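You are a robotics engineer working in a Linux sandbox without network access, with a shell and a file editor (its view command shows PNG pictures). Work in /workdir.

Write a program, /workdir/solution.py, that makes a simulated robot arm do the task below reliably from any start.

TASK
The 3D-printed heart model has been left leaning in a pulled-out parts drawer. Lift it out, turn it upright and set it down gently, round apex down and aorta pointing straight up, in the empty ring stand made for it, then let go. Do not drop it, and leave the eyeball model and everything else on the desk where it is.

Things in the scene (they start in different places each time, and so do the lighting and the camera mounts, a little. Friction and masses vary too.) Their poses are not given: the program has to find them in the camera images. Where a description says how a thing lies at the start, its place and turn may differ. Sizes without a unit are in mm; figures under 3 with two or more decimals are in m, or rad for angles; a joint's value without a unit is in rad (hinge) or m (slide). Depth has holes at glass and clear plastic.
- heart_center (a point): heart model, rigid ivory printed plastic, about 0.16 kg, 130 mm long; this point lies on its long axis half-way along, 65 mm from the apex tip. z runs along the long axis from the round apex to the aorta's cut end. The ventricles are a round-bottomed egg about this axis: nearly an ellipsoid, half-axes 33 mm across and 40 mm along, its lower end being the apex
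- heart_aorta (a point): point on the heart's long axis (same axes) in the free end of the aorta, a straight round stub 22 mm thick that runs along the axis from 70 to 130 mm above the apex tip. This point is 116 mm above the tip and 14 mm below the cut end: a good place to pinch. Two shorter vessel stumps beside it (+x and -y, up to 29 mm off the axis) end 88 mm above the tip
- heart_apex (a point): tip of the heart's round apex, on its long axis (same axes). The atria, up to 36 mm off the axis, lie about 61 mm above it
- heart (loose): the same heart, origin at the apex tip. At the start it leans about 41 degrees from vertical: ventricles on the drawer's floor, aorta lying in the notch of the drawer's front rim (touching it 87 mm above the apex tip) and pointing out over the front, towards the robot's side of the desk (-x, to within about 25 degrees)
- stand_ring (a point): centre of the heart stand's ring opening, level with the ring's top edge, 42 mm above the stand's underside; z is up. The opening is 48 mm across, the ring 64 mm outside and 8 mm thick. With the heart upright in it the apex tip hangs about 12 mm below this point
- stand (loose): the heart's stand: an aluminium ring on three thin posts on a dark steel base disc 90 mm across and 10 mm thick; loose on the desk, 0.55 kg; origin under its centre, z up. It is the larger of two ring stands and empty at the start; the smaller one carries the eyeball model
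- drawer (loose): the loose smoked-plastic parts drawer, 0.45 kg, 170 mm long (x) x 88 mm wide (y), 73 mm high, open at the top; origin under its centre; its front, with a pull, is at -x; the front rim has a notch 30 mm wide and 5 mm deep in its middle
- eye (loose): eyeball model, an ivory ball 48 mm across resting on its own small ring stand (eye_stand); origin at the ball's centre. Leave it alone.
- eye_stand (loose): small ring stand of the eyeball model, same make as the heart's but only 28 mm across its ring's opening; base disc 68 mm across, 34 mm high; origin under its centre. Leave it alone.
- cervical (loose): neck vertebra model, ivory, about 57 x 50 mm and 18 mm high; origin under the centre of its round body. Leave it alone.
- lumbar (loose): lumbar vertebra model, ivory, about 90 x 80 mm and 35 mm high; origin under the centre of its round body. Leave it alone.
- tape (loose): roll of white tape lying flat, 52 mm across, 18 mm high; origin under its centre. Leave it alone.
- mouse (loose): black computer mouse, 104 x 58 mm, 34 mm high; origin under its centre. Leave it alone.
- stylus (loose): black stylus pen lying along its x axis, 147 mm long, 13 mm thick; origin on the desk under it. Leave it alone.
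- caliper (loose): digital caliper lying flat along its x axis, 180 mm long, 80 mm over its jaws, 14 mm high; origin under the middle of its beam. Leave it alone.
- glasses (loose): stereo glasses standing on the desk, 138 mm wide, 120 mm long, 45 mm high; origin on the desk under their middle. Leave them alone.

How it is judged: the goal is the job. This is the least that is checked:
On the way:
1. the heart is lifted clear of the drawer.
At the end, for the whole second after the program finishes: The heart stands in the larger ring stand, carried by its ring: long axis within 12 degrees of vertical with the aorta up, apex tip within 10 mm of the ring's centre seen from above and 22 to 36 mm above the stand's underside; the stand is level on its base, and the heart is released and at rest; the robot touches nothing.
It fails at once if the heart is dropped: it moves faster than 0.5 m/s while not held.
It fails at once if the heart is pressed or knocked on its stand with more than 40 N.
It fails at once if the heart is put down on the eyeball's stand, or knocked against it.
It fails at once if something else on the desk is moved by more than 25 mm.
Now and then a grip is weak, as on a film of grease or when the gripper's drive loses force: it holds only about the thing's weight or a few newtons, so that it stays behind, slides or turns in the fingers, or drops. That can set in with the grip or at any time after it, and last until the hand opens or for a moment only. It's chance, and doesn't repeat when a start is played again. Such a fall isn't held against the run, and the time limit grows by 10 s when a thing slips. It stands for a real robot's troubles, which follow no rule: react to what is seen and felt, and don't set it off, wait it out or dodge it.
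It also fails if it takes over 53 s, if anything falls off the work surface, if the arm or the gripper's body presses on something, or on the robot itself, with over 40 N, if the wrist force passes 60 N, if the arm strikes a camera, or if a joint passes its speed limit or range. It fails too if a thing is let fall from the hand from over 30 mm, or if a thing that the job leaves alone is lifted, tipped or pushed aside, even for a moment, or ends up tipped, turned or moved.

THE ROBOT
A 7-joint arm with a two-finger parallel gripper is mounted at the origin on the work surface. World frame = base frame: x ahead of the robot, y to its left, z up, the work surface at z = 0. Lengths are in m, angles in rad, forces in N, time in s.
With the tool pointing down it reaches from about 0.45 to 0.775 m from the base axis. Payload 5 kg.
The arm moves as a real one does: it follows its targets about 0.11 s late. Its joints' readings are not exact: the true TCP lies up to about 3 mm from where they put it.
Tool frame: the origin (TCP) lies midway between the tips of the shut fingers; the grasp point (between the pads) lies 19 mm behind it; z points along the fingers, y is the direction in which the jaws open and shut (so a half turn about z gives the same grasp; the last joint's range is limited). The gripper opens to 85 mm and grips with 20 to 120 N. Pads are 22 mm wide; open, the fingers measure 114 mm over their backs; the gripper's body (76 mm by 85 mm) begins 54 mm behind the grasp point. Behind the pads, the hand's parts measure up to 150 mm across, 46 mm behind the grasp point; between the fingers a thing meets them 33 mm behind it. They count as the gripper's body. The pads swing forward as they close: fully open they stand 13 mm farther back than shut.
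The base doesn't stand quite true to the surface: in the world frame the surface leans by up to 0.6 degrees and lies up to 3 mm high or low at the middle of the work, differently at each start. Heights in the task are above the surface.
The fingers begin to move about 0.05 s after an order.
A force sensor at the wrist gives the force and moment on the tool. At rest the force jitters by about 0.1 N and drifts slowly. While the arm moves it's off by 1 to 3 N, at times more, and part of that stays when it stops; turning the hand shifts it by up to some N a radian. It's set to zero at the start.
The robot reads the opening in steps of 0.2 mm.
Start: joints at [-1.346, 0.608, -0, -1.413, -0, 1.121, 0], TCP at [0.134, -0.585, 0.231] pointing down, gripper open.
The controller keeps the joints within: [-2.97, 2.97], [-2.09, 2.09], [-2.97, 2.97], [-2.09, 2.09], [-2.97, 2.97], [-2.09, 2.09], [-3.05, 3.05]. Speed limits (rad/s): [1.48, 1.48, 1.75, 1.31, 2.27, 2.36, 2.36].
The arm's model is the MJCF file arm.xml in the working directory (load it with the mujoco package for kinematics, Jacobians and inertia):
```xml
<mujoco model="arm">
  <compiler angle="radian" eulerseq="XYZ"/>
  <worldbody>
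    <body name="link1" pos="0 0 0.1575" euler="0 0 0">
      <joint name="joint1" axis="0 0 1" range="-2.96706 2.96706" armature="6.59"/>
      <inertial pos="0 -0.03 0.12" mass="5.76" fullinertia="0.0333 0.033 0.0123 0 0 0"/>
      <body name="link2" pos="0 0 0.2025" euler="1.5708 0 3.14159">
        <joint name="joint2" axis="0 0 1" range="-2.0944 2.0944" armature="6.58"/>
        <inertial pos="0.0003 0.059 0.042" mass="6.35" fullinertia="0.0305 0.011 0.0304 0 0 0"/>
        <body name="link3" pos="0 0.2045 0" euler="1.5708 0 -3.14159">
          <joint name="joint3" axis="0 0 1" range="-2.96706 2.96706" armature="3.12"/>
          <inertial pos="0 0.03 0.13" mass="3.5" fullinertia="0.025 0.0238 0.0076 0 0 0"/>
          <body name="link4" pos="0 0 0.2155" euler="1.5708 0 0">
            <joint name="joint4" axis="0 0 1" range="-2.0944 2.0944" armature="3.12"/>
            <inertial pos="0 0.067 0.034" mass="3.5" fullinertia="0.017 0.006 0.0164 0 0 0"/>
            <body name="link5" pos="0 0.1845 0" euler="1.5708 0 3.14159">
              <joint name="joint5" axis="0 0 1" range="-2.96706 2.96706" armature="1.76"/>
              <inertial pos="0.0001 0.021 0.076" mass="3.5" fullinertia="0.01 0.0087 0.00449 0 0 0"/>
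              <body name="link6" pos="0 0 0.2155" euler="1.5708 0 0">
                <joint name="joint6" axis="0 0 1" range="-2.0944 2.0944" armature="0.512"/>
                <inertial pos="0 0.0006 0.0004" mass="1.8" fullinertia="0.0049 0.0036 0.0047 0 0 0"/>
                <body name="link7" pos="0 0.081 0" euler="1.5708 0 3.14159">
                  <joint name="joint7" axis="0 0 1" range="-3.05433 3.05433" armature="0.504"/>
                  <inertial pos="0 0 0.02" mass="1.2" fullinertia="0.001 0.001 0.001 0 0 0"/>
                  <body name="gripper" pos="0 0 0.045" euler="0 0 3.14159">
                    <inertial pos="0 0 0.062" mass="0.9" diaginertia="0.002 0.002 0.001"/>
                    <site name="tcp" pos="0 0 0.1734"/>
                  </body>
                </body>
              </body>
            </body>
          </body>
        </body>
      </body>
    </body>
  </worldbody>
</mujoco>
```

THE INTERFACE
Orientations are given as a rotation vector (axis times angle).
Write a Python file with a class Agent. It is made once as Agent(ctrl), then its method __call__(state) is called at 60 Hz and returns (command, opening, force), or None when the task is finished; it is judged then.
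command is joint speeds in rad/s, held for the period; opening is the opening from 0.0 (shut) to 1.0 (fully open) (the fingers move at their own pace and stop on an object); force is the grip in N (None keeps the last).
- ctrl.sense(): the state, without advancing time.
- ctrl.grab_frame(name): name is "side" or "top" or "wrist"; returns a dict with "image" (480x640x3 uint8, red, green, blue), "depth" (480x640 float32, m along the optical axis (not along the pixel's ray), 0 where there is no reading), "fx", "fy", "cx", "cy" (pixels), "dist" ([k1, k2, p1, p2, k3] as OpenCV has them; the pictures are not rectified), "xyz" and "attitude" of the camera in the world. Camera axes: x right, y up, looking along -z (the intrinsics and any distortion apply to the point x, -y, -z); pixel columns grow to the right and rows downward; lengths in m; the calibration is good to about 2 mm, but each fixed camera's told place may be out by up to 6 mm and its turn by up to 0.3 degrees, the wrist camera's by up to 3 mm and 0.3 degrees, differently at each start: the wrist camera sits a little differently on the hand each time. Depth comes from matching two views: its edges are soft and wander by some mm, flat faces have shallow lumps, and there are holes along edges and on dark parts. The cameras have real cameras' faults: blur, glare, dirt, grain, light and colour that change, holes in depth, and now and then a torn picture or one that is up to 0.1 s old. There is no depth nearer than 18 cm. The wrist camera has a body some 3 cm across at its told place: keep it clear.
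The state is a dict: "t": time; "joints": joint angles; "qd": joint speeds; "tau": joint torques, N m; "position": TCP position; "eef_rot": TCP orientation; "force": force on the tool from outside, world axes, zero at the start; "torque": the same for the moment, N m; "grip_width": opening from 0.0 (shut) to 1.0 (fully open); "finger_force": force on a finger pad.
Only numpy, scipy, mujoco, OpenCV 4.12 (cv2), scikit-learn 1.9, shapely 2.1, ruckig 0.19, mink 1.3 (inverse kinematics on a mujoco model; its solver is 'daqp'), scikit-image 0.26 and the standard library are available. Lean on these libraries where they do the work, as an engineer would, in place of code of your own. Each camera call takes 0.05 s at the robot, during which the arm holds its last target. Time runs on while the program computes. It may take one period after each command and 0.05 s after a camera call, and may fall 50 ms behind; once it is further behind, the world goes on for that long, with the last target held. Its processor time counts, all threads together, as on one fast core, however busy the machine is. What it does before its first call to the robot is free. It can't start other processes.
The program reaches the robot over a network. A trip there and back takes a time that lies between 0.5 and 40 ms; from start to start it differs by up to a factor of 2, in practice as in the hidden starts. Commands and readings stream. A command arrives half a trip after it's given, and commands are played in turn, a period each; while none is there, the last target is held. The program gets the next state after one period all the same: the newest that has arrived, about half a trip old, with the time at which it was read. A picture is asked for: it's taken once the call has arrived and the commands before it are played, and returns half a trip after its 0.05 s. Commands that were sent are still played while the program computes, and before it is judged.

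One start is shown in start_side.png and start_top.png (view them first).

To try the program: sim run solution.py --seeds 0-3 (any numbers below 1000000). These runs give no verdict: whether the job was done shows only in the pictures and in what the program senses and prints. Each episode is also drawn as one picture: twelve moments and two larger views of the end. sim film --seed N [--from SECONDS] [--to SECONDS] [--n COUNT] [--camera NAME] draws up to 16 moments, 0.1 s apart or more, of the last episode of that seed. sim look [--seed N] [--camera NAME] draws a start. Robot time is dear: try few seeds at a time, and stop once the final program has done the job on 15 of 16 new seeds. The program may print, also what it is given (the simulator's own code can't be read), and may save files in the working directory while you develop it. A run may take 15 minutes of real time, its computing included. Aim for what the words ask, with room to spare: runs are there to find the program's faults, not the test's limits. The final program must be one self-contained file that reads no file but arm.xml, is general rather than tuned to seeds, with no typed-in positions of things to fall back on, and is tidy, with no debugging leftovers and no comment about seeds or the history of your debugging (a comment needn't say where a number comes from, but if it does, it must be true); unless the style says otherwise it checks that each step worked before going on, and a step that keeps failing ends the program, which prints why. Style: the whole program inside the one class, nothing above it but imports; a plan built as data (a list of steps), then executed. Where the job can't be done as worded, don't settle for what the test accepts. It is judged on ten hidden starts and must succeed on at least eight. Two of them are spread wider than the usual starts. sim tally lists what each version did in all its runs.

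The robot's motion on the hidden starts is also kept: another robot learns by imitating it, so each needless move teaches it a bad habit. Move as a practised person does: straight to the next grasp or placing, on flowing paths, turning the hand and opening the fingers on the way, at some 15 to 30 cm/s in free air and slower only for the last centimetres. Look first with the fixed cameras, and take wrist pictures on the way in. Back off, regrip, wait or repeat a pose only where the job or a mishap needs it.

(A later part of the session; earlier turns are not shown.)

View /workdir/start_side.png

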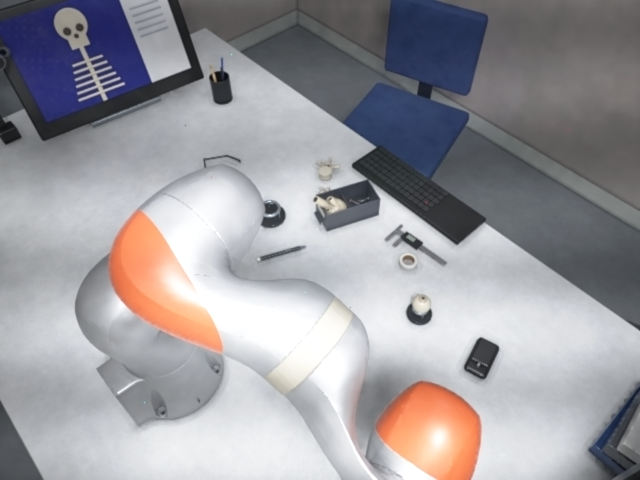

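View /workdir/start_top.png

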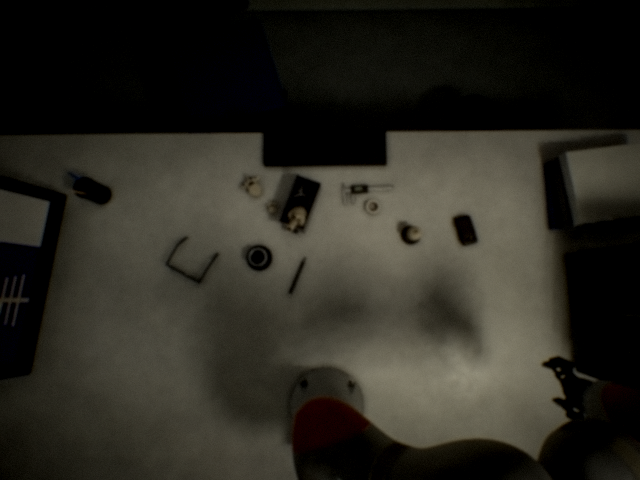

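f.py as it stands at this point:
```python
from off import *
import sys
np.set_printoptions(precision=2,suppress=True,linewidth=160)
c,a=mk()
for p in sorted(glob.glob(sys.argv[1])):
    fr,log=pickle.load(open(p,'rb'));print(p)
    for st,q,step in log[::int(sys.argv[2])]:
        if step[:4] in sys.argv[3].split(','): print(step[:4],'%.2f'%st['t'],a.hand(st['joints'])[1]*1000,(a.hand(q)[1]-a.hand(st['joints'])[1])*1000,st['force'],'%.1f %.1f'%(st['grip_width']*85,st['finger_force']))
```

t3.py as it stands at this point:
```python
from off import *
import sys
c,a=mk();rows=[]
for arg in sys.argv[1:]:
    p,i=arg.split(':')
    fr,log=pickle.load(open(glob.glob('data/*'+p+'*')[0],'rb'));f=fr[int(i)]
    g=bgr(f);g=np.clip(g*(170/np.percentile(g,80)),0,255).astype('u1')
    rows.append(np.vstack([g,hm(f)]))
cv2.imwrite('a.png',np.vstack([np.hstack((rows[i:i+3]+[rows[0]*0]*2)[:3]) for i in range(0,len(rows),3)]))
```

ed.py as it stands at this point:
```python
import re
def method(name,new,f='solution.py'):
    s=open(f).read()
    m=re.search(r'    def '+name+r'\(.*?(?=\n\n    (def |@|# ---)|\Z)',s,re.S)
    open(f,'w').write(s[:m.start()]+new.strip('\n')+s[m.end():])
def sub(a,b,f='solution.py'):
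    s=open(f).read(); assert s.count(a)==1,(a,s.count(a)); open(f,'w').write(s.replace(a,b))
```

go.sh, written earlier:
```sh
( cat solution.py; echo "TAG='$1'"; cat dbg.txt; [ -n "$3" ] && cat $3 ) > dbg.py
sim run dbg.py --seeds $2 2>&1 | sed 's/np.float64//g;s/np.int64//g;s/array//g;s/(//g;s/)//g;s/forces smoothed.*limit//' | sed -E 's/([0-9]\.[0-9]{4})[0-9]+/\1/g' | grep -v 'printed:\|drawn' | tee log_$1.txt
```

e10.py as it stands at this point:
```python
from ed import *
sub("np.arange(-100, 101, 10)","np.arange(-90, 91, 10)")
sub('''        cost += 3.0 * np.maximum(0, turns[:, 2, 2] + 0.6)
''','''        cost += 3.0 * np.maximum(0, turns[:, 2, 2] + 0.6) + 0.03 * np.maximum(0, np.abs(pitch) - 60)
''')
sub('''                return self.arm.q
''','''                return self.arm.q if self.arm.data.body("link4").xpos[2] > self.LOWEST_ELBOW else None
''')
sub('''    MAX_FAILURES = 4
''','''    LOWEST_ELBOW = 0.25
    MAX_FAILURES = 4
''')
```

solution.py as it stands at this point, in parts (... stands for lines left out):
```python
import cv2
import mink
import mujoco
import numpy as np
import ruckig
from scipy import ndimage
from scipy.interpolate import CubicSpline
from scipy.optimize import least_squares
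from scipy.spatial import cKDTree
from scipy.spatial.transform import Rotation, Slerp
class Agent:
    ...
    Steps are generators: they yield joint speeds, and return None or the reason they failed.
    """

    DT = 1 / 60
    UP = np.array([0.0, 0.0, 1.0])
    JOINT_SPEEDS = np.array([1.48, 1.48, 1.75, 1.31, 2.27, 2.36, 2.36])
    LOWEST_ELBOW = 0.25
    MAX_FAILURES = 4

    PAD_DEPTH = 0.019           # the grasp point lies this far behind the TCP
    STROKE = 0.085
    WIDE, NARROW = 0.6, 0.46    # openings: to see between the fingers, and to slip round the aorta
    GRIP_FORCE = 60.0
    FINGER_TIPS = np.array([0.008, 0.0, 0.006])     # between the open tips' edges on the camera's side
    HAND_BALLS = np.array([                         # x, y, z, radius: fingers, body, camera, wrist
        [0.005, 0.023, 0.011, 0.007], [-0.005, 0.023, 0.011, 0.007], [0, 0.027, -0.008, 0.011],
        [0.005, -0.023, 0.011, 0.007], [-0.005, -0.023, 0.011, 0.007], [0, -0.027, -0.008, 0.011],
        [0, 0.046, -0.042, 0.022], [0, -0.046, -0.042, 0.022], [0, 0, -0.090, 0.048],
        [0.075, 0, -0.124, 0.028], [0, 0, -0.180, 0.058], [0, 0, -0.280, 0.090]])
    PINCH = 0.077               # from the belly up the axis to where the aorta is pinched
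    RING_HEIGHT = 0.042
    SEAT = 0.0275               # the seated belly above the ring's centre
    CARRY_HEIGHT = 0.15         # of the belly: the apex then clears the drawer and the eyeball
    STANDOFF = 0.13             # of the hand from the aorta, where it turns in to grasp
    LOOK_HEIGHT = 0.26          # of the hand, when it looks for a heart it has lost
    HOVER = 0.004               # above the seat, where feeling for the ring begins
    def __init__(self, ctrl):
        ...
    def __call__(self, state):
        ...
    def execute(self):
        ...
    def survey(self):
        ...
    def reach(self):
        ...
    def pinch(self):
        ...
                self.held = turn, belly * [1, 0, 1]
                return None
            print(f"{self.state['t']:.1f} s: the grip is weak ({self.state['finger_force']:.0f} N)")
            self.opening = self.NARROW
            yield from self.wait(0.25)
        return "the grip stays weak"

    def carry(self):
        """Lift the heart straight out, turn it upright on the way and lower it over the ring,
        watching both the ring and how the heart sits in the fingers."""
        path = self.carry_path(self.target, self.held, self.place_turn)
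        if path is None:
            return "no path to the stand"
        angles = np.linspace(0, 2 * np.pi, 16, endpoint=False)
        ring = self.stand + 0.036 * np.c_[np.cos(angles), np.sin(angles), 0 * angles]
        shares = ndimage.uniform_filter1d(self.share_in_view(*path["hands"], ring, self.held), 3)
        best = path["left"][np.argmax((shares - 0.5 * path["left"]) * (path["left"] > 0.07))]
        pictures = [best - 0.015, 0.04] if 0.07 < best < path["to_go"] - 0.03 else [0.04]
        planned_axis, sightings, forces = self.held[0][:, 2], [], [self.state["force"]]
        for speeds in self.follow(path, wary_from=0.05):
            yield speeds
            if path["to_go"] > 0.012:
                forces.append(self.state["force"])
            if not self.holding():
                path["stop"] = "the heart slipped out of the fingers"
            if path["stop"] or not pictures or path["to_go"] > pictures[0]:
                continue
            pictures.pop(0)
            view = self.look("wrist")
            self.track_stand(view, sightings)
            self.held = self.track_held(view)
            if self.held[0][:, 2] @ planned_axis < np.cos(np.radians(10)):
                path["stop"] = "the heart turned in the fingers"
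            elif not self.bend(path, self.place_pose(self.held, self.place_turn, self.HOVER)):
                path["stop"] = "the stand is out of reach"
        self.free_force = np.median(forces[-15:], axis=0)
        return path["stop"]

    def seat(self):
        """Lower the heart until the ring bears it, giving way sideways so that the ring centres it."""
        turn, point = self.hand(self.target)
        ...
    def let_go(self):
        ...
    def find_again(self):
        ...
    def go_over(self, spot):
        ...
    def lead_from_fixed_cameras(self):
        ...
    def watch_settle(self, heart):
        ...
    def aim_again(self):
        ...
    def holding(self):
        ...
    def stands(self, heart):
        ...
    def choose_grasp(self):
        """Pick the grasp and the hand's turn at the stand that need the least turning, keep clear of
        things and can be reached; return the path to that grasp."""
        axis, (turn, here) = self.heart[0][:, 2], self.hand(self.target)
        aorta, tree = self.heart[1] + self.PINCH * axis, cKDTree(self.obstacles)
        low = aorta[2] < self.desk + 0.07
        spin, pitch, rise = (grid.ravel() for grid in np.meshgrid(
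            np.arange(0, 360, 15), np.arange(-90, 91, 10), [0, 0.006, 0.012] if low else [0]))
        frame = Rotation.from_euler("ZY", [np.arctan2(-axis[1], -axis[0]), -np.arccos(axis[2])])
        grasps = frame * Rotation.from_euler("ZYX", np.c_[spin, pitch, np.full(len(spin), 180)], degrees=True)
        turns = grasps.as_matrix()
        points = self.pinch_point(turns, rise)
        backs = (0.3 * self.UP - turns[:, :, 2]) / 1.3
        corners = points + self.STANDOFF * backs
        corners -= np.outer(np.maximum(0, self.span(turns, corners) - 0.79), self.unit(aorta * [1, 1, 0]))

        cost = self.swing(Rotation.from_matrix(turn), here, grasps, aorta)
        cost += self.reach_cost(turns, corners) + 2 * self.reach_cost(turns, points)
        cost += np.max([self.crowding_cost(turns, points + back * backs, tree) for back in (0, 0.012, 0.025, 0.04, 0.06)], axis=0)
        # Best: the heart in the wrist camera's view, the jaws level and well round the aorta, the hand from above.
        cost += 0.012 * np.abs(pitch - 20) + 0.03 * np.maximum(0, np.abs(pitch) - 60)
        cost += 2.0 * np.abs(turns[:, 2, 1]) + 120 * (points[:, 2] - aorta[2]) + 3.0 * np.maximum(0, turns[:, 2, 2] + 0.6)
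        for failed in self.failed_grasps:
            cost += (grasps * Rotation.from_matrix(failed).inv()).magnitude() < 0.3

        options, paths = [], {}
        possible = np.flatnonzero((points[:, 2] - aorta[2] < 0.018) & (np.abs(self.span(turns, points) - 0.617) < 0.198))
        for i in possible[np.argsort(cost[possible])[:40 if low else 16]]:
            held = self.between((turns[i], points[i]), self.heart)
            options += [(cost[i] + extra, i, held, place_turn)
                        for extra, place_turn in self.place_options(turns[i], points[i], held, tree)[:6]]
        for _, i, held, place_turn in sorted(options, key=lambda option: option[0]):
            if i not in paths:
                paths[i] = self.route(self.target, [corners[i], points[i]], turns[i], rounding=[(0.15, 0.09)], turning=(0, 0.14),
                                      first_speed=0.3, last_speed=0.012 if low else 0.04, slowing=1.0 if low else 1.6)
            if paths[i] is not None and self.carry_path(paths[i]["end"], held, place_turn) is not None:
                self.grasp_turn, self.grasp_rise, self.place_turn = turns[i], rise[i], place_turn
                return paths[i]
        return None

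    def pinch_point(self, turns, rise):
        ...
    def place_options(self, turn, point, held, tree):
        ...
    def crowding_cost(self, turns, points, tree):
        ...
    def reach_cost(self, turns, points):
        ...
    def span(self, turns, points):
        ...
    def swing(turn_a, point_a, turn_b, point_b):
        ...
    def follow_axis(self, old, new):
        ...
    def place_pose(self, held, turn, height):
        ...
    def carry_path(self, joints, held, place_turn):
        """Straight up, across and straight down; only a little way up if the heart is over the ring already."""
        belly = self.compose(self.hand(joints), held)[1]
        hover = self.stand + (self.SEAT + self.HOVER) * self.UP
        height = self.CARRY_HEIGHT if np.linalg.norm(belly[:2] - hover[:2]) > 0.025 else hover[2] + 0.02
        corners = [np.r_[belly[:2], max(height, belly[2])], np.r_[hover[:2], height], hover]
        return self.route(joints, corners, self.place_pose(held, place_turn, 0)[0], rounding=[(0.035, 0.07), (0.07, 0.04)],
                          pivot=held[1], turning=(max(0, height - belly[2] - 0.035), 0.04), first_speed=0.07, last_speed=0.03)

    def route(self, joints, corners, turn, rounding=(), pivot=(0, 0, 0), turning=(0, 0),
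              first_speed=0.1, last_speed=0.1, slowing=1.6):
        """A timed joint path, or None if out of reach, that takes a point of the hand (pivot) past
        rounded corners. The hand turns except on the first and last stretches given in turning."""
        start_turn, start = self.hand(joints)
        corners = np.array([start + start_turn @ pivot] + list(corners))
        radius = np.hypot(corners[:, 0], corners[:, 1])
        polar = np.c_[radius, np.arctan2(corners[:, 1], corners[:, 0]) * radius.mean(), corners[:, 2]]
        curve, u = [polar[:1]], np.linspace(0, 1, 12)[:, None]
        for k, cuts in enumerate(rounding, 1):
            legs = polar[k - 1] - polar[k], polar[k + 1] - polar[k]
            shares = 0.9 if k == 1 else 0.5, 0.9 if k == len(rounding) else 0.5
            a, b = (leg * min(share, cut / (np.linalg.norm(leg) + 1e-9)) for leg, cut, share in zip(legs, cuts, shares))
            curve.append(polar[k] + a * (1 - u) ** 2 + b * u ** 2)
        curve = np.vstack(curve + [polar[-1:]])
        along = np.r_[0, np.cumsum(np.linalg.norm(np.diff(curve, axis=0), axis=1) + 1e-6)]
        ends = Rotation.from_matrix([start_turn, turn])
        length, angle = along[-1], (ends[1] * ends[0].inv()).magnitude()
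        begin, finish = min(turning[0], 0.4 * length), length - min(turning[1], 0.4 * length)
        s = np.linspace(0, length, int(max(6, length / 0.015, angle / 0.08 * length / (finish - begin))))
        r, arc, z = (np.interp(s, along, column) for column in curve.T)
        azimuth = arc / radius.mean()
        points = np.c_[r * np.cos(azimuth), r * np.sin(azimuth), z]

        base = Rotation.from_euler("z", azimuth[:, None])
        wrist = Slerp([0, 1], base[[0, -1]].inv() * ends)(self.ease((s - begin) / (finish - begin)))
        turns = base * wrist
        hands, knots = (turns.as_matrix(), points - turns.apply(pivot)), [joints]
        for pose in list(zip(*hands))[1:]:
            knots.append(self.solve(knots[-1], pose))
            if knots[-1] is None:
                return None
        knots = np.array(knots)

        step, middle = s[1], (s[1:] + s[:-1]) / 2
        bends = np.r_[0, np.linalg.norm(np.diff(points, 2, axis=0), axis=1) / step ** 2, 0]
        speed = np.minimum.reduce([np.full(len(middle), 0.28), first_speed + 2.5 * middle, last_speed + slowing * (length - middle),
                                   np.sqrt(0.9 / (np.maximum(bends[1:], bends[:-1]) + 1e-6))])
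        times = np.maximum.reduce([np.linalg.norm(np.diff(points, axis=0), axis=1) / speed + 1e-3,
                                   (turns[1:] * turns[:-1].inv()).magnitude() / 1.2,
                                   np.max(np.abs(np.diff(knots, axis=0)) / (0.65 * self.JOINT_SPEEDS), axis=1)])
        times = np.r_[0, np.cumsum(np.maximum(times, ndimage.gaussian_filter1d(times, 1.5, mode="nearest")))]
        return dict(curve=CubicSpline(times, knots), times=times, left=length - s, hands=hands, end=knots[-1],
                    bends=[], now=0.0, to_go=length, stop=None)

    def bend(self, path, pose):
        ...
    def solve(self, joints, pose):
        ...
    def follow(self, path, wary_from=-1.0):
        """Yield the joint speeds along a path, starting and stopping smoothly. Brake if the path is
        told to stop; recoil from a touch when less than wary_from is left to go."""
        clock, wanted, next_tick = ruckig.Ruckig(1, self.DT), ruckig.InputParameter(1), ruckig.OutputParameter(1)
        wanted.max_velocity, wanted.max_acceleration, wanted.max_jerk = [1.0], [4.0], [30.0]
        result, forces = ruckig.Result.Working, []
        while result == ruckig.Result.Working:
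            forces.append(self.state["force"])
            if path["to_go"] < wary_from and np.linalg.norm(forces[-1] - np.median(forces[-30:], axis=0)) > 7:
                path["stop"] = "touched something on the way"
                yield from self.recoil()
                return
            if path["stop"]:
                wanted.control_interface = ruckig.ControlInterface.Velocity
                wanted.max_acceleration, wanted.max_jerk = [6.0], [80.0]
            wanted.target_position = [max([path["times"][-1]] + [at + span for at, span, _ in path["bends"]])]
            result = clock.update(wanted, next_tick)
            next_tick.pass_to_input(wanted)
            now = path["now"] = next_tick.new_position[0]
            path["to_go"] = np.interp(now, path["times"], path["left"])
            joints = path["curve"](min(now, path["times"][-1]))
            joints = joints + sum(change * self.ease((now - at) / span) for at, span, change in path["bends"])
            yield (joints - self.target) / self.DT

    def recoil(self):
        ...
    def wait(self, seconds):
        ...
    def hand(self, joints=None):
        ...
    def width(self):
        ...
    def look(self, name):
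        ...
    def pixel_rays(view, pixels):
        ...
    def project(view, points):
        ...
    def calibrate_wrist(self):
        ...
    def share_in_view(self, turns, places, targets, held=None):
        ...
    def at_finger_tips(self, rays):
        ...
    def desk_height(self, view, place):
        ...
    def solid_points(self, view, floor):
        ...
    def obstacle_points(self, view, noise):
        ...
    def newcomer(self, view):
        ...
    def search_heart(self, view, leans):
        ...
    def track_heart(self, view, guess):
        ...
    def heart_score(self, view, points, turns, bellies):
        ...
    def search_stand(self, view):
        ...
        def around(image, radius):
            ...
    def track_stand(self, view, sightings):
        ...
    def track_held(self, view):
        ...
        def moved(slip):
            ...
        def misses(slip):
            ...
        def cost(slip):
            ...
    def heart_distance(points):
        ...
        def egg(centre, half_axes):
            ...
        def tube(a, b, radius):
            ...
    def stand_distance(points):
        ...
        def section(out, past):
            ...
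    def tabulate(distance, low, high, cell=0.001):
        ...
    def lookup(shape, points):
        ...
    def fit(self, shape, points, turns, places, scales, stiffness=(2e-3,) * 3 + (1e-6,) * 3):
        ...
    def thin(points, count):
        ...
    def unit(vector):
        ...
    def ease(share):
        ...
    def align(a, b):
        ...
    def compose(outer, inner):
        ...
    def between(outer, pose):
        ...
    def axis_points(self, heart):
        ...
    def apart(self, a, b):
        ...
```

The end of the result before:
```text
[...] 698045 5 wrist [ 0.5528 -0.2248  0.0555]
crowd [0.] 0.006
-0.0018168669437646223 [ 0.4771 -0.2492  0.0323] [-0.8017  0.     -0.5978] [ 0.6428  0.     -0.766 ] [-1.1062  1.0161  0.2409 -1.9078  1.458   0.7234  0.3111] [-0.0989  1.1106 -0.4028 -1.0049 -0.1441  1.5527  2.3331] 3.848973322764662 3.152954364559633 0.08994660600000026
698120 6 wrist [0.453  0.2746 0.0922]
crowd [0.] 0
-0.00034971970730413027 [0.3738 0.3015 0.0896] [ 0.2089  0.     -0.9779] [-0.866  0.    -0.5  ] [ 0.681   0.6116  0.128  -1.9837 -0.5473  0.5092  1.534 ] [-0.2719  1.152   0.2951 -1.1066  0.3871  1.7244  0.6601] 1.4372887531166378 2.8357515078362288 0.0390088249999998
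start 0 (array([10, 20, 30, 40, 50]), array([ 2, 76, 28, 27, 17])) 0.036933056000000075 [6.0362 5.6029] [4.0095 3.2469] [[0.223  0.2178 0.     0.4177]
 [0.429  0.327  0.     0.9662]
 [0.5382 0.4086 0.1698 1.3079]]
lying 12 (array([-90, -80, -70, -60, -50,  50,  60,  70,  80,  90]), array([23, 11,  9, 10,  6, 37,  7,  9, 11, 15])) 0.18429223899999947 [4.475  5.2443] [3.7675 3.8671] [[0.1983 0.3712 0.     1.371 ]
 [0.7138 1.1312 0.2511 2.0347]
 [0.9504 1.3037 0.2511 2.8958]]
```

```bash
cd /workdir; (cat x2.txt; echo 'WHEN=1.2+np.random.default_rng().uniform()*1.7; print(WHEN)') > x2c.txt;  bash go.sh i 22,24-28 x2c.txt | grep -v 'search stand\|    stand\|    heart'
```

```text
seed 22: ran 25.72 s, 0.77 s of it while the program computed
  peaks : {'wrist_N': 12.22, 'joint_speed': 0.65}
    1.8445
    data/r_i_1799214865273.pkl
    [0.00] survey the desk
       search [160.1,  42.5, 179.1], [503.5, 351.8,  38.1] [0.71, [0.5 , 0.35, 0.04], 0.11, [0.58, 0.  , 0.03]]
    [0.02] reach for the aorta
    [6.37] pinch the aorta
    [6.70] carry the heart to its stand
    9.2 s: could not carry the heart to its stand: the heart slipped out of the fingers
    [9.23] find the heart again
       search [146.3, 104.8, 143. ], [598.2,  50.5,  30.6] [0.85, [0.6 , 0.05, 0.03], 0.02, [0.56, 0.  , 0.04]]
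    [10.47] reach for the aorta
    [14.63] pinch the aorta
    [14.98] carry the heart to its stand
       held 80.0, [71. ,  0. , 23.8] was 80.0 [71.   0.  23.8] 1.5001, -1.2527, 1.1035, [-0.3841,  0.0411, -0.0033, -0.0001]
    19.2 s: could not carry the heart to its stand: touched something on the way
    [19.25] aim at the stand again
       held 80.0, [71. ,  0. , 23.8] was 80.0 [71.   0.  23.8] 1.4250, -1.8697, 0.7541, [-0.4094,  0.0272, -0.0033, -0.001 ]
    [19.40] carry the heart to its stand
       held 56.9, [59., -0., 51.] was 80.0 [71.   0.  23.8] 1.2464, -2.8068, 0.4512, [-0.4037,  0.0502, -0.0032, -0.0007]
    19.7 s: could not carry the heart to its stand: the heart turned in the fingers
    [19.72] aim at the stand again
       held 56.9, [59., -0., 51.] was 56.9 [59. -0. 51.] 0.4998, 0.9430
    [19.87] carry the heart to its stand
       held 56.9, [59., -0., 51.] was 56.9 [59. -0. 51.] 1.1754, 3.7440, 1.1500, [-0.0256,  0.0017, -0.0007, -0.0014]
    [22.28] seat the heart
       held 56.9, [59., -0., 51.] was 56.9 [59. -0. 51.] 0.4457, 0.0823
    [22.88] let go
    24.2 s: the heart stands in its ring.
seed 24: ran 12.62 s, 1.24 s of it while the program computed
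  peaks : {'wrist_N': 3.54, 'joint_speed': 0.51}
    1.3857
    data/r_i_1799214865305.pkl
    [0.00] survey the desk
       search [-170.9,   44.9,  176.6], [ 586.9, -325. ,   37.9] [0.83, [ 0.59, -0.33,  0.04], 0.54, [ 0.57, -0.33,  0.05]]
    [0.02] reach for the aorta
    [3.73] pinch the aorta
    [4.06] carry the heart to its stand
    6.1 s: could not carry the heart to its stand: the heart slipped out of the fingers
    [6.14] find the heart again
       search [ 177. ,  104.9, -138.2], [ 496.2, -151.9,   30.6] [0.9, [ 0.5 , -0.15,  0.03]]
    [7.31] reach for the aorta
    7.3 s: could not reach for the aorta: no grasp within reach
    [7.31] find the heart again
       search [ 177. ,  104.9, -137.1], [ 496.9, -150.8,   30.7] [0.88, [ 0.5 , -0.15,  0.03]]
    [9.04] reach for the aorta
    9.0 s: could not reach for the aorta: no grasp within reach
    [9.04] find the heart again
       search [ 176.8,  105.2, -137.1], [ 496.7, -150.7,   30.7] [0.92, [ 0.5 , -0.15,  0.03]]
    [9.97] reach for the aorta
    10.0 s: could not reach for the aorta: no grasp within reach
    [9.97] find the heart again
       search [ 177. ,  105.3, -137. ], [ 496.5, -150.7,   30.9] [0.9, [ 0.5 , -0.15,  0.03]]
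    [10.92] reach for the aorta
    10.9 s: could not reach for the aorta: no grasp within reach
    Giving up: could not reach for the aorta in 4 tries.
seed 25: ran 20.32 s, 0.72 s of it while the program computed
  peaks : {'wrist_N': 3.9, 'joint_speed': 0.68}
    2.5674
    data/r_i_1799214865327.pkl
    [0.00] survey the desk
       search [-179.6,   45.5, -178.7], [ 591.2, -141.3,   38.5] [0.64, [ 0.59, -0.14,  0.04], -0.04, [0.55, 0.26, 0.03]]
    [0.02] reach for the aorta
    [4.25] pinch the aorta
    [4.58] carry the heart to its stand
       held 30.0, [38.5,  0. , 66.7] was 30.0 [38.5  0.  66.7] 0.1641, 0.1327
       held 28.4, [41.1, -0. , 75. ] was 30.0 [38.5  0.  66.7] 1.2107, -1.3099, 0.1550, [-0.0274,  0.0122, -0.0085, -0.0004]
    7.8 s: could not carry the heart to its stand: the heart slipped out of the fingers
    [7.85] find the heart again
       search [-27.2,  89.5,  32.1], [ 481.7, -407.5,   70.8] [0.92, [ 0.48, -0.41,  0.07]]
    [9.72] reach for the aorta
    [13.62] pinch the aorta
    [13.96] carry the heart to its stand
       held -80.0, [-75.8,  -0. ,  13.4] was -80.0 [-75.8  -0.   13.4] 5.5140, 38.5053, 5.2462, [ 0.4519, -0.0001,  0.0091,  0.0004]
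    [17.15] seat the heart
       held -80.0, [-75.8,  -0. ,  13.4] was -80.0 [-75.8  -0.   13.4] 5.5140, 38.5053, 5.2462, [ 0.4519, -0.0001,  0.0091,  0.0004]
    [17.50] let go
    18.8 s: the heart stands in its ring.
seed 26: ran 22.36 s, 0.86 s of it while the program computed
  peaks : {'wrist_N': 7.23, 'joint_speed': 0.65}
    1.2733
    data/r_i_1799214865358.pkl
    [0.00] survey the desk
       search [153.7,  43.2,  67.9], [543.5,  -7.3,  43.2] [0.61, [ 0.54, -0.01,  0.04], -0.06, [ 0.55, -0.33,  0.04]]
    [0.02] reach for the aorta
    [4.74] pinch the aorta
    [5.08] carry the heart to its stand
    7.0 s: could not carry the heart to its stand: the heart slipped out of the fingers
    [7.04] find the heart again
       search [ 145.7,  104.4, -157.2], [511.2, 179. ,  29.5] [0.77, [0.51, 0.18, 0.03]]
       search [ 146.9,  104.6, -157.8], [511.5, 179.3,  28.7] [0.93, [0.51, 0.18, 0.03]]
    [9.57] reach for the aorta
    [13.56] pinch the aorta
    [13.91] carry the heart to its stand
       held 80.0, [71.1,  0. , 23.6] was 80.0 [71.1  0.  23.6] 0.1607, 0.2039
       held 80.0, [71.1,  0. , 23.6] was 80.0 [71.1  0.  23.6] 0.8521, 1.9185, 0.5963, [ 0.0667,  0.0052, -0.0004, -0.0026]
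    17.9 s: could not carry the heart to its stand: touched something on the way
    [17.93] aim at the stand again
       held 80.0, [71.1,  0. , 23.6] was 80.0 [71.1  0.  23.6] 1.0197, 2.3451, 0.7794, [ 0.0717,  0.0197,  0.0005, -0.0017]
    [18.08] carry the heart to its stand
       held 80.0, [71.1,  0. , 23.6] was 80.0 [71.1  0.  23.6] 0.9157, 2.0435, 0.5922, [ 0.0475,  0.0061, -0.0003, -0.0035]
    19.4 s: could not carry the heart to its stand: touched something on the way
    [19.40] aim at the stand again
       held 80.0, [71.1,  0. , 23.6] was 80.0 [71.1  0.  23.6] 1.1386, 2.6370, 0.8575, [ 0.0966,  0.0133,  0.0009, -0.0017]
    [19.55] carry the heart to its stand
       held 80.0, [71.1,  0. , 23.6] was 80.0 [71.1  0.  23.6] 1.0992, 2.5164, 0.8112, [ 0.0854, -0.0068,  0.0002, -0.0021]
    20.9 s: could not carry the heart to its stand: touched something on the way
    Giving up: could not carry the heart to its stand in 4 tries.
seed 27: ran 22.76 s, 0.73 s of it while the program computed
  peaks : {'wrist_N': 7.28, 'joint_speed': 0.67}
    1.9451
    data/r_i_1799214893634.pkl
    [0.00] survey the desk
       search [153.7,  45.5, 178.3], [ 619.9, -182.2,   35.7] [0.68, [ 0.62, -0.18,  0.04], 0.32, [0.64, 0.35, 0.03]]
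    [0.02] reach for the aorta
    [4.32] pinch the aorta
    [4.65] carry the heart to its stand
       held 23.1, [31.2, -0. , 72.5] was 30.0 [38.5  0.  66.7] 1.3077, -2.2042, 0.1953, [-0.1207,  0.0202, -0.0019, -0.0003]
    7.3 s: could not carry the heart to its stand: the heart slipped out of the fingers
    [7.29] find the heart again
       search [ 74.4, 103.3,  37.8], [697.8,  31.4,  35.2] [0.45, [0.7 , 0.03, 0.04]]
       search [ 74.2, 103.6, 162.7], [696.9,  31.4,  35.7] [0.89, [0.7 , 0.03, 0.04], 0.17, [ 0.65, -0.17,  0.04]]
    [10.33] reach for the aorta
    [14.78] pinch the aorta
    [15.13] carry the heart to its stand
       held -70.0, [-63.7,  -0. ,  39.5] was -70.0 [-63.7  -0.   39.5] 0.1042, 0.1501
       held -70.0, [-63.7,  -0. ,  39.5] was -70.0 [-63.7  -0.   39.5] 5.2569, 35.4945, 2.7342, [ 0.0018, -0.0178,  0.0554,  0.0023]
    [19.27] seat the heart
       held -70.0, [-63.7,  -0. ,  39.5] was -70.0 [-63.7  -0.   39.5] 4.5817, 31.4999, 4.5002, [0.3049, 0.0031, 0.0029, 0.0025]
    [19.93] let go
    21.3 s: the heart stands in its ring.
seed 28: ran 12.96 s, 0.41 s of it while the program computed
  peaks : {'wrist_N': 27.73, 'joint_speed': 0.6}
    2.8852
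    data/r_i_1799214911537.pkl
    [0.00] survey the desk
       search [-143.1,   41.9,  174.8], [489. ,  12.9,  37.3] [0.84, [0.49, 0.01, 0.04], -0.04, [ 0.61, -0.3 ,  0.03]]
    [0.02] reach for the aorta
    [4.55] pinch the aorta
    [4.88] carry the heart to its stand
       held 40.0, [49.5,  0. , 59. ] was 40.0 [49.5  0.  59. ] 0.4070, 0.8886
    8.2 s: could not carry the heart to its stand: touched something on the way
    [8.24] aim at the stand again
       held 40.0, [49.5,  0. , 59. ] was 40.0 [49.5  0.  59. ] 1.5397, -2.1362, 0.7050, [-0.1085,  0.0734, -0.0181, -0.0012]
    [8.39] carry the heart to its stand
       held 34.7, [54.2, -0. , 79.7] was 40.0 [49.5  0.  59. ] 1.5942, -2.9795, 0.3675, [-0.0925,  0.0731, -0.0193,  0.0009]
    [9.51] seat the heart
       held 34.7, [54.2, -0. , 79.7] was 34.7 [54.2 -0.  79.7] 0.3708, 0.4028
    [10.14] let go
    11.5 s: the heart stands in its ring.
6 run
```

```bash
cd /workdir; python f.py 'data/*865358*' 3 'carr,aim ' | awk '$2>17.3 && $2<19.5'; python t3.py 865358:12 865358:13 865358:14 865273:8 865273:9 865273:11
```

View /workdir/a.png

```text
carr 17.32 [599.63 367.02 165.02] [ 0.02  0.03 -6.75] [ 0.19 -0.25 -2.01] 19.7 58.8
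carr 17.37 [599.64 367.03 162.09] [ 0.01  0.02 -6.37] [ 0.18  0.22 -1.83] 19.7 58.8
carr 17.42 [599.64 367.03 159.33] [ 0.01  0.02 -5.99] [-0.02  0.19 -1.58] 19.7 58.8
carr 17.47 [599.64 367.03 156.72] [ 0.01  0.01 -5.62] [-0.26  0.33 -1.94] 19.7 58.8
carr 17.52 [599.64 367.03 154.26] [ 0.01  0.01 -5.26] [ 0.   -0.04 -1.95] 19.7 58.8
carr 17.57 [599.64 367.03 151.96] [ 0.01  0.01 -4.84] [-0.25  0.23 -2.21] 19.7 58.8
carr 17.62 [599.63 367.03 149.81] [ 0.02  0.02 -4.26] [-0.12 -0.06 -1.94] 19.7 58.8
carr 17.67 [599.63 367.03 147.87] [ 0.02  0.02 -3.5 ] [-0.11  0.   -2.01] 19.7 58.8
carr 17.72 [599.66 367.06 146.29] [-0.   -0.   -2.71] [ 1.6  -0.78  1.03] 19.7 58.9
carr 17.77 [599.77 367.02 145.1 ] [-0.11  0.04 -1.98] [ 1.8  -1.26  1.84] 19.7 58.9
carr 17.82 [599.76 367.02 144.2 ] [-0.1   0.04 -1.27] [ 1.19 -0.83  3.86] 19.7 58.9
carr 17.87 [599.75 367.06 143.86] [ 0.02 -0.11  0.38] [ 1.27 -0.58  8.76] 19.7 58.9
carr 17.92 [599.81 367.   143.95] [-0.03 -0.05  0.37] [ 0.85 -0.53  3.98] 19.7 58.9
aim  17.97 [599.85 366.96 144.13] [-0.08 -0.02  0.19] [ 0.83 -0.39  1.31] 19.7 58.9
aim  18.02 [599.86 366.93 144.26] [-0.09  0.02  0.06] [ 0.92 -0.46  0.54] 19.7 58.9
aim  18.07 [599.87 366.91 144.3 ] [-0.09  0.03  0.02] [ 0.86 -0.42  0.33] 19.7 59.0
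carr 18.37 [599.87 366.91 144.32] [-0.09  0.04  0.03] [ 1.02 -0.4   0.19] 19.7 59.0
carr 18.42 [599.87 366.91 144.32] [-0.1   0.04  0.25] [ 0.93 -0.32  0.17] 19.7 59.0
carr 18.47 [599.86 366.91 144.36] [-0.11  0.03  0.88] [ 0.93 -0.28 -0.06] 19.7 59.0
carr 18.52 [599.84 366.92 144.54] [-0.1   0.03  2.22] [ 0.78 -0.22 -1.13] 19.7 59.0
carr 18.57 [599.78 366.91 145.07] [-0.04  0.02  4.37] [ 0.01 -0.02 -2.51] 19.7 58.9
carr 18.62 [599.71 366.9  146.32] [0.04 0.02 6.92] [-0.03  0.2  -2.98] 19.7 58.9
carr 18.67 [599.65 366.9  148.57] [0.09 0.02 8.66] [-0.28  0.33 -3.03] 19.7 58.9
carr 18.72 [599.68 366.88 151.78] [0.05 0.05 8.04] [-0.38  0.38 -2.68] 19.7 58.9
carr 18.77 [599.71 366.93 155.35] [-0.01  0.04  4.67] [-0.45  0.67 -1.2 ] 19.7 58.9
carr 18.82 [599.76 366.96 158.06] [-0.09  0.07  0.51] [ 0.24  0.12 -0.38] 19.7 58.9
carr 18.87 [599.84 366.95 159.1 ] [-0.17  0.11 -2.66] [-0.12  0.17 -0.33] 19.7 58.9
carr 18.92 [599.8  366.98 158.51] [-0.14  0.08 -4.5 ] [-0.2   0.21 -0.91] 19.7 58.9
carr 18.97 [599.75 367.01 156.91] [-0.1   0.04 -5.45] [-0.15  0.33 -1.31] 19.7 58.9
carr 19.02 [599.72 367.03 154.75] [-0.06  0.01 -5.81] [-0.01  0.46 -1.59] 19.7 58.9
carr 19.07 [599.69 367.04 152.34] [-0.04 -0.01 -5.65] [-0.09  0.2  -1.68] 19.7 58.9
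carr 19.12 [599.67 367.03 149.88] [-0.02 -0.   -4.93] [ 0.05 -0.02 -1.88] 19.7 58.9
carr 19.17 [599.64 367.02 147.61] [ 0.    0.01 -3.76] [ 0.23  0.22 -2.01] 19.7 58.9
carr 19.22 [599.62 367.01 145.73] [ 0.03  0.03 -2.48] [ 0.22  0.33 -2.13] 19.7 58.9
carr 19.27 [599.63 367.05 144.49] [ 0.02  0.   -1.5 ] [ 1.36 -1.14  1.62] 19.7 58.9
carr 19.32 [599.72 367.04 143.94] [-0.06 -0.02  0.21] [ 1.29 -0.49  7.09] 19.7 58.9
carr 19.37 [599.75 367.05 143.89] [-0.09 -0.04  0.48] [ 1.05 -0.45  5.54] 19.7 58.9
aim  19.42 [599.79 367.   144.05] [-0.13  0.01  0.33] [ 1.24 -0.3   1.19] 19.7 58.9
aim  19.47 [599.79 366.99 144.23] [-0.13  0.02  0.15] [ 0.93 -0.36  0.08] 19.7 58.9
```

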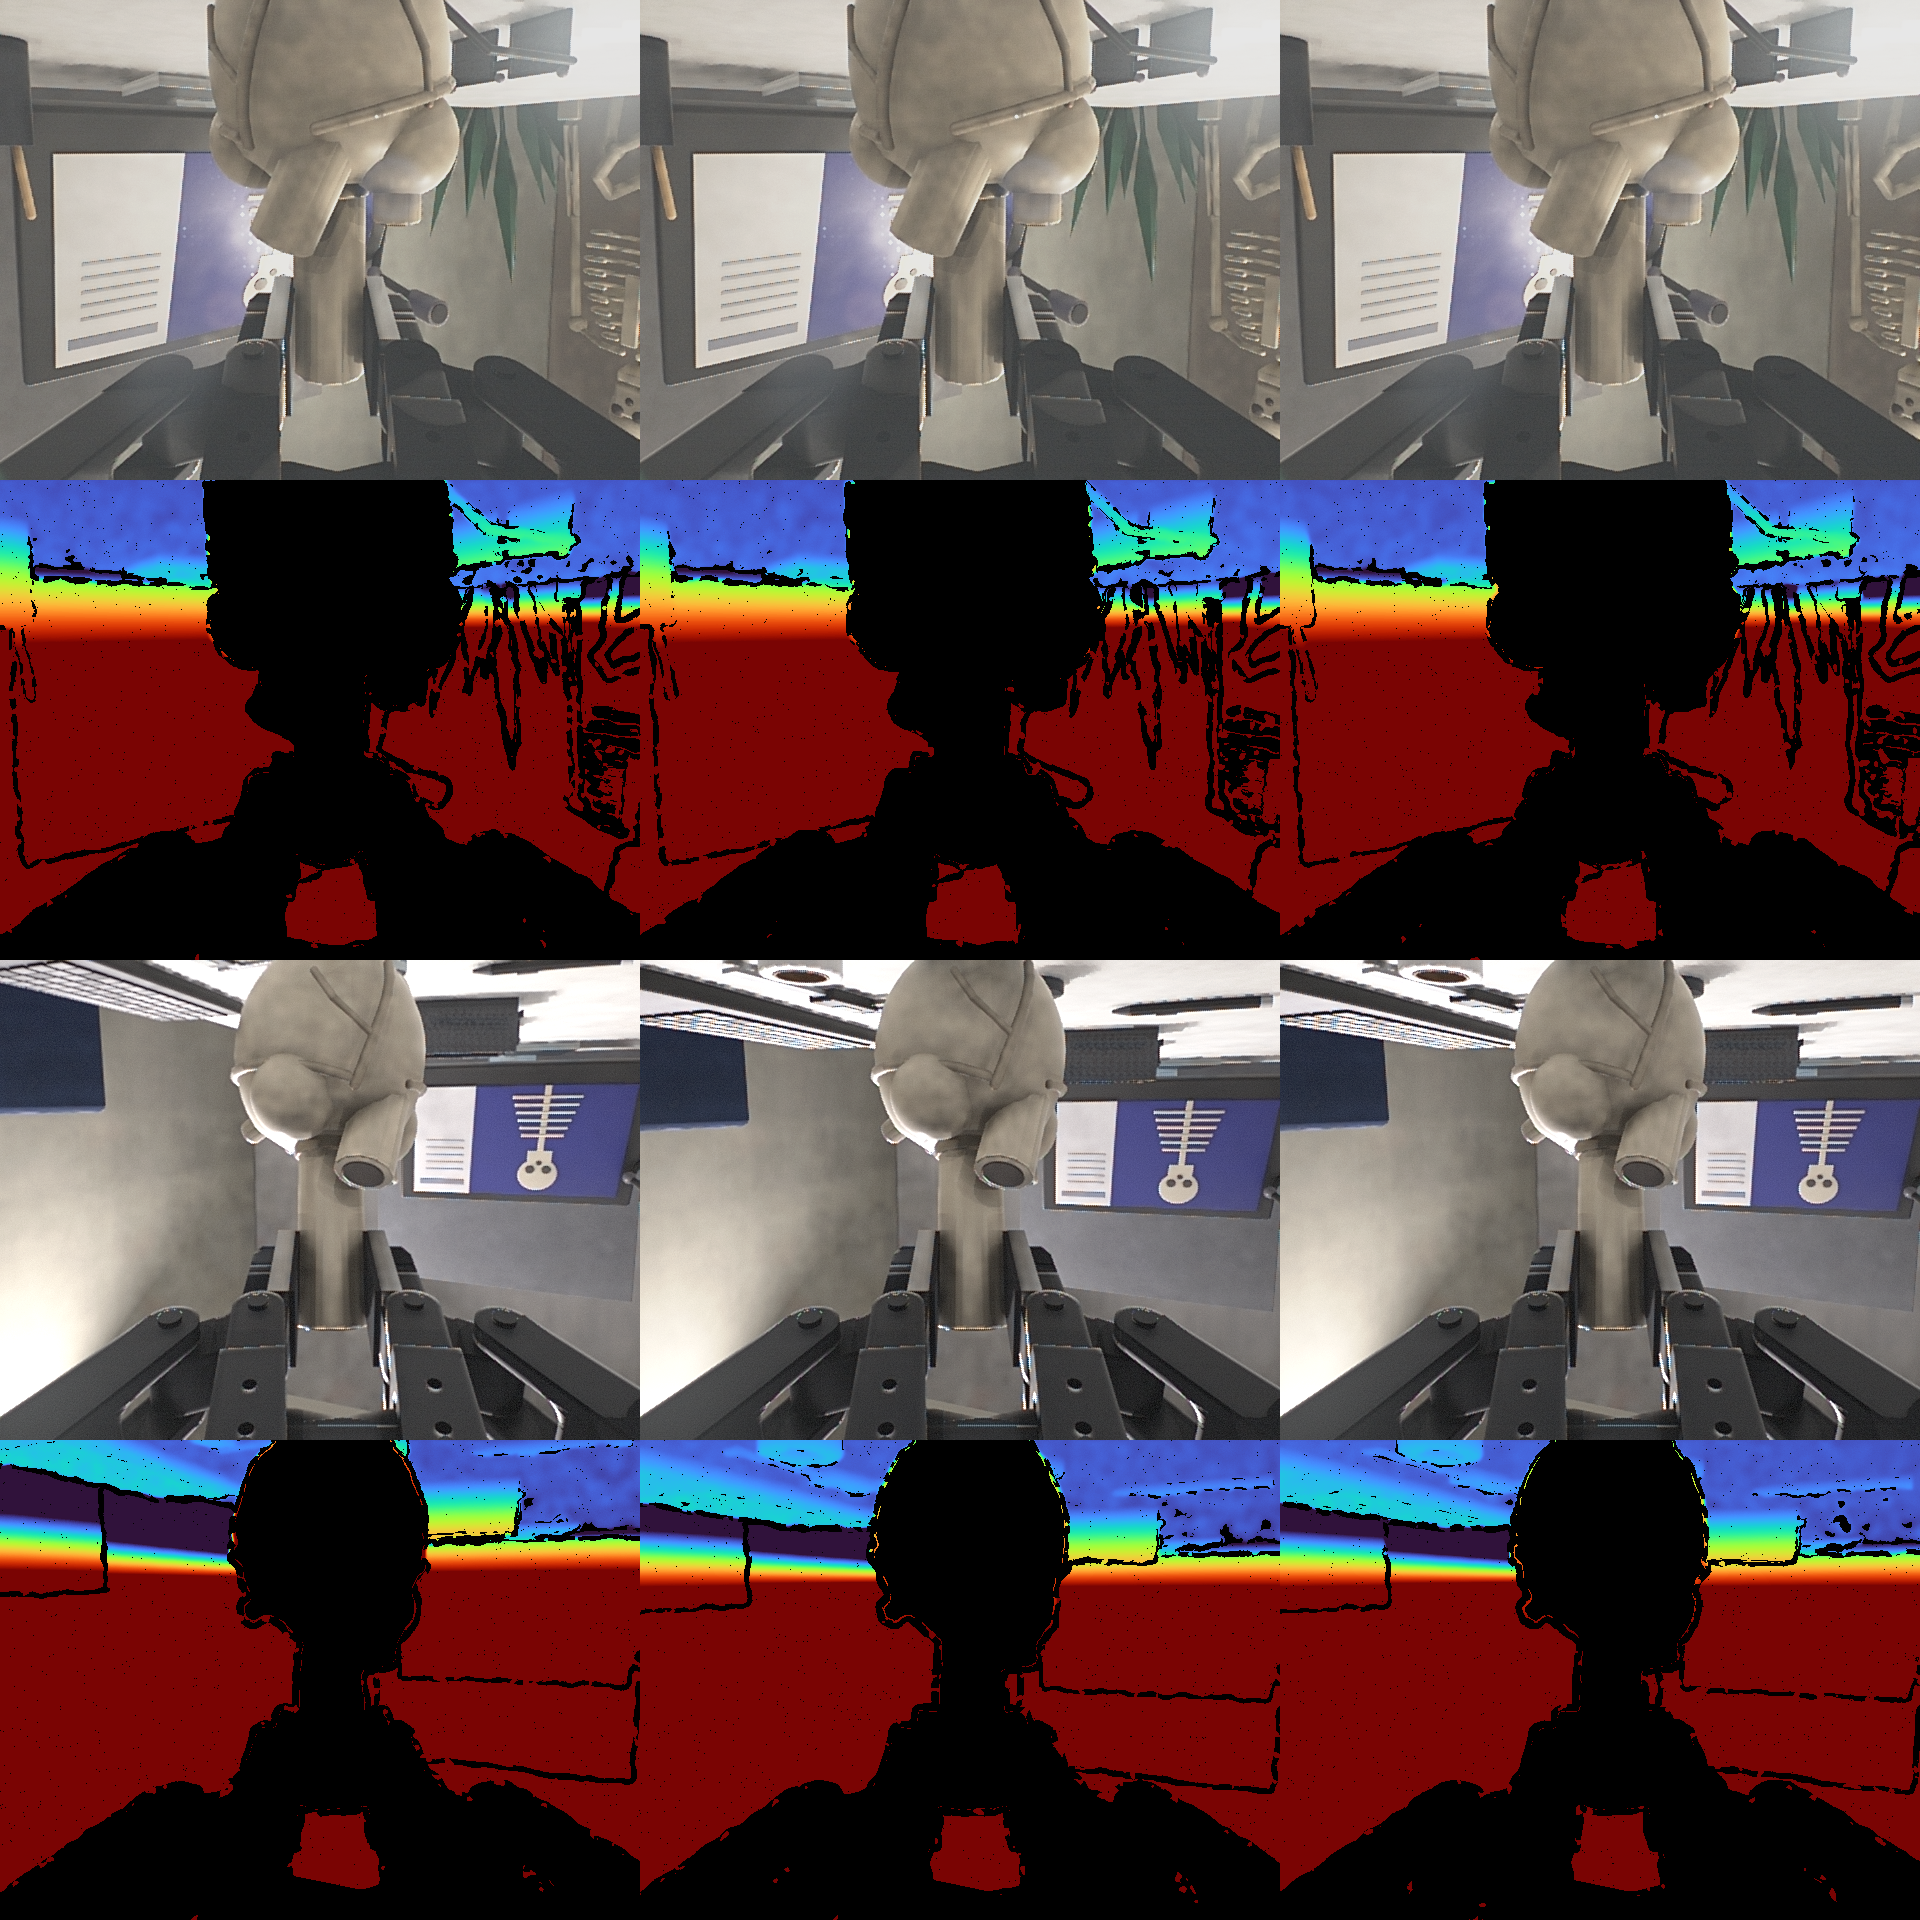

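```bash
cd /workdir; cat > e12.py <<'E'
from ed import *
method('carry','''
    def carry(self):
        """Lift the heart straight out, turn it upright on the way and lower it over the ring,
        watching both the ring and how the heart sits in the fingers."""
        path = self.carry_path(self.target, self.held, self.place_turn)
        if path is None:
            return "no path to the stand"
        pictures = self.picture_places(path)
        planned_axis, sightings, forces = self.held[0][:, 2], [], [self.state["force"]]
        for speeds in self.follow(path, wary_from=0.05):
            yield speeds
            if path["to_go"] > 0.012:
                forces.append(self.state["force"])
            if not self.holding():
                path["stop"] = "the heart slipped out of the fingers"
            if path["stop"] or not pictures or path["to_go"] > pictures[0]:
                continue
            pictures.pop(0)
            view = self.look("wrist")
            self.track_stand(view, sightings)
            self.held = self.track_held(view)
            if self.held[0][:, 2] @ planned_axis < np.cos(np.radians(10)):
                path["stop"] = "the heart turned in the fingers"
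            elif not self.bend(path, self.place_pose(self.held, self.place_turn, self.hover(self.place_turn))):
                path["stop"] = "the stand is out of reach"
        self.free_force = np.median(forces[-15:], axis=0)
        met_ring_early = path["touched"] and path["to_go"] < 0.02 and self.holding()
        return None if met_ring_early else path["stop"]
''')
sub('''    def route(''','''    def hover(self, turn):
        """How far above the seat feeling for the ring begins: higher for a flat hand, whose camera misses the ring."""
        return 0.004 if turn[2, 2] < -0.7 else 0.010

    def picture_places(self, path):
        """The distances to go at which to take wrist pictures while carrying: after lifting a heart
        that lay flat, where the ring shows best, and on the way down."""
        angles = np.linspace(0, 2 * np.pi, 16, endpoint=False)
        ring = self.stand + 0.036 * np.c_[np.cos(angles), np.sin(angles), 0 * angles]
        shares = ndimage.uniform_filter1d(self.share_in_view(*path["hands"], ring, self.held), 3)
        best = path["left"][np.argmax((shares - 0.5 * path["left"]) * (path["left"] > 0.07))]
        places = [best - 0.015] if 0.07 < best < path["to_go"] - 0.03 else []
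        if (path["hands"][0][0] @ self.held[0])[2, 2] < 0.5 and path["to_go"] > 0.2:
            places.append(path["to_go"] - 0.10)
        return sorted(places + [0.04], reverse=True)

    def route(''')
sub("(self.SEAT + self.HOVER) * self.UP","(self.SEAT + self.hover(place_turn)) * self.UP")
import re
s=open('solution.py').read();s=re.sub(r'    HOVER = .*\n','',s);open('solution.py','w').write(s)
sub('''                path["stop"] = "touched something on the way"
''','''                path["stop"], path["touched"] = "touched something on the way", True
''')
sub("stop=None)","stop=None, touched=False)")
sub("np.arange(-90, 91, 10)","np.arange(-100, 101, 10)")
sub("0.03 * np.maximum(0, np.abs(pitch) - 60)","0.03 * np.maximum(0, np.abs(pitch) - 60) + 4.0 * (np.abs(pitch) > 90)")
sub("MAX_FAILURES = 4","MAX_FAILURES = 5")
E
python e12.py;  export OMP_NUM_THREADS=1; python t7.py; (cat x2.txt; echo 'WHEN=1.3857') > x2d.txt;  bash go.sh j 24,26 x2d.txt | grep -v 'search stand\|    stand'
```

```text
start 0 (array([10, 20, 30, 40, 50]), array([ 2, 76, 28, 27, 17])) 0.03639476599999991 [6.0362 5.6029] [4.0095 3.2449] [[0.223  0.2178 0.     0.4177]
 [0.429  0.327  0.     0.9662]
 [0.5382 0.4086 0.1698 1.3079]]
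lying 0 (array([-100,  -90,  -80,  -70,  -60,  -50,   50,   60,   70,   80,   90,  100]), array([13, 16, 11,  9, 10,  6, 37,  7,  9, 11, 15,  6])) 0.12782486100000057 [4.475 5.544] [3.7303 3.8471] [[0.1473 0.3819 0.     1.3645]
 [0.668  1.1139 0.2511 2.0827]
 [0.9504 1.3073 0.2511 2.9245]]
seed 24: ran 20.32 s, 0.62 s of it while the program computed
  peaks : {'wrist_N': 8.07, 'joint_speed': 0.62}
    data/r_j_1799215027606.pkl
    [0.00] survey the desk
       search [-170.9,   44.9,  176.6], [ 586.9, -325. ,   37.9] [0.83, [ 0.59, -0.33,  0.04], 0.54, [ 0.57, -0.33,  0.05]]
    [0.02] reach for the aorta
       heart [-174.3,   42.5,  175.4], [ 585.5, -329.7,   37.2] 0.69
       heart [-174.6,   42.3,  174.6], [ 585.4, -330.6,   37. ] 0.65
    [3.73] pinch the aorta
    [4.06] carry the heart to its stand
    6.1 s: could not carry the heart to its stand: the heart slipped out of the fingers
    [6.14] find the heart again
       search [ 177. ,  104.9, -138.2], [ 496.2, -151.9,   30.6] [0.9, [ 0.5 , -0.15,  0.03]]
       heart [ 176.8,  105.1, -137.1], [ 496. , -152.1,   30.6] 0.92
    [7.31] reach for the aorta
       heart [ 176.8,  104.8, -137. ], [ 497.1, -150.5,   31. ] 0.9
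       heart [ 176.9,  104.9, -137.3], [ 497.8, -149.7,   31.4] 0.89
    [11.53] pinch the aorta
    [11.88] carry the heart to its stand
       held 100.0, [74.4,  0. ,  1.6] was 100.0 [74.4  0.   1.6] 0.5034, 0.3682
       held 100.0, [74.4,  0. ,  1.6] was 100.0 [74.4  0.   1.6] 1.0348, 2.0589, 0.5944, [ 0.1646, -0.1123, -0.0028,  0.0026]
    [16.19] seat the heart
       held 100.0, [74.4,  0. ,  1.6] was 100.0 [74.4  0.   1.6] 1.1177, 2.3091, 0.7248, [ 0.1591, -0.1234, -0.0034,  0.0011]
    [17.41] let go
       heart [-147.6,    2.2,  -52.9], [510.4,  76.8,  70.7] 0.37
    18.8 s: the heart stands in its ring.
seed 26: ran 22.47 s, 0.58 s of it while the program computed
  peaks : {'wrist_N': 8.78, 'joint_speed': 0.65}
    data/r_j_1799215027658.pkl
    [0.00] survey the desk
       search [153.7,  43.2,  67.9], [543.5,  -7.3,  43.2] [0.61, [ 0.54, -0.01,  0.04], -0.06, [ 0.55, -0.33,  0.04]]
    [0.02] reach for the aorta
       heart [158.5,  41.9, 173.7], [552. ,  -8.1,  35.3] 0.8
       heart [159.9,  41.6, 173.1], [552.3,  -7.9,  35.3] 0.74
    [4.73] pinch the aorta
    [5.07] carry the heart to its stand
    7.2 s: could not carry the heart to its stand: the heart slipped out of the fingers
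    [7.15] find the heart again
       search [125. , 104.5, 139.7], [509. , 183. ,  29.7] [0.87, [0.51, 0.18, 0.03], 0.14, [0.54, 0.02, 0.03]]
       search [125.1, 104.8, 140.3], [509.2, 183.4,  28.9] [0.87, [0.51, 0.18, 0.03]]
       heart [125.2, 104.7, 140. ], [509.2, 183.2,  28.9] 0.9
    [9.80] reach for the aorta
       heart [125.4, 104.9, 141.9], [510.7, 181.1,  28.8] 0.89
       heart [124.9, 105.1, 140.5], [511.6, 180.4,  29.2] 0.86
    [14.18] pinch the aorta
    [14.51] carry the heart to its stand
       held 50.0, [51.2, -0. , 54.9] was 50.0 [51.2 -0.  54.9] 0.3205, 0.7405
       held 50.0, [51.2, -0. , 54.9] was 50.0 [51.2 -0.  54.9] 0.3636, 0.8138
       held 50.0, [51.2, -0. , 54.9] was 50.0 [51.2 -0.  54.9] 0.4590, 1.0379
    [18.40] seat the heart
       held 50.0, [51.2, -0. , 54.9] was 50.0 [51.2 -0.  54.9] 0.8153, 1.8491, 0.6084, [0.0534, 0.0274, 0.0018, 0.0001]
    [19.58] let go
       heart [-130.4,    0.2,   36.3], [595.6, 375.4,  67.4] 0.83
    21.0 s: the heart stands in its ring.
2 run
```

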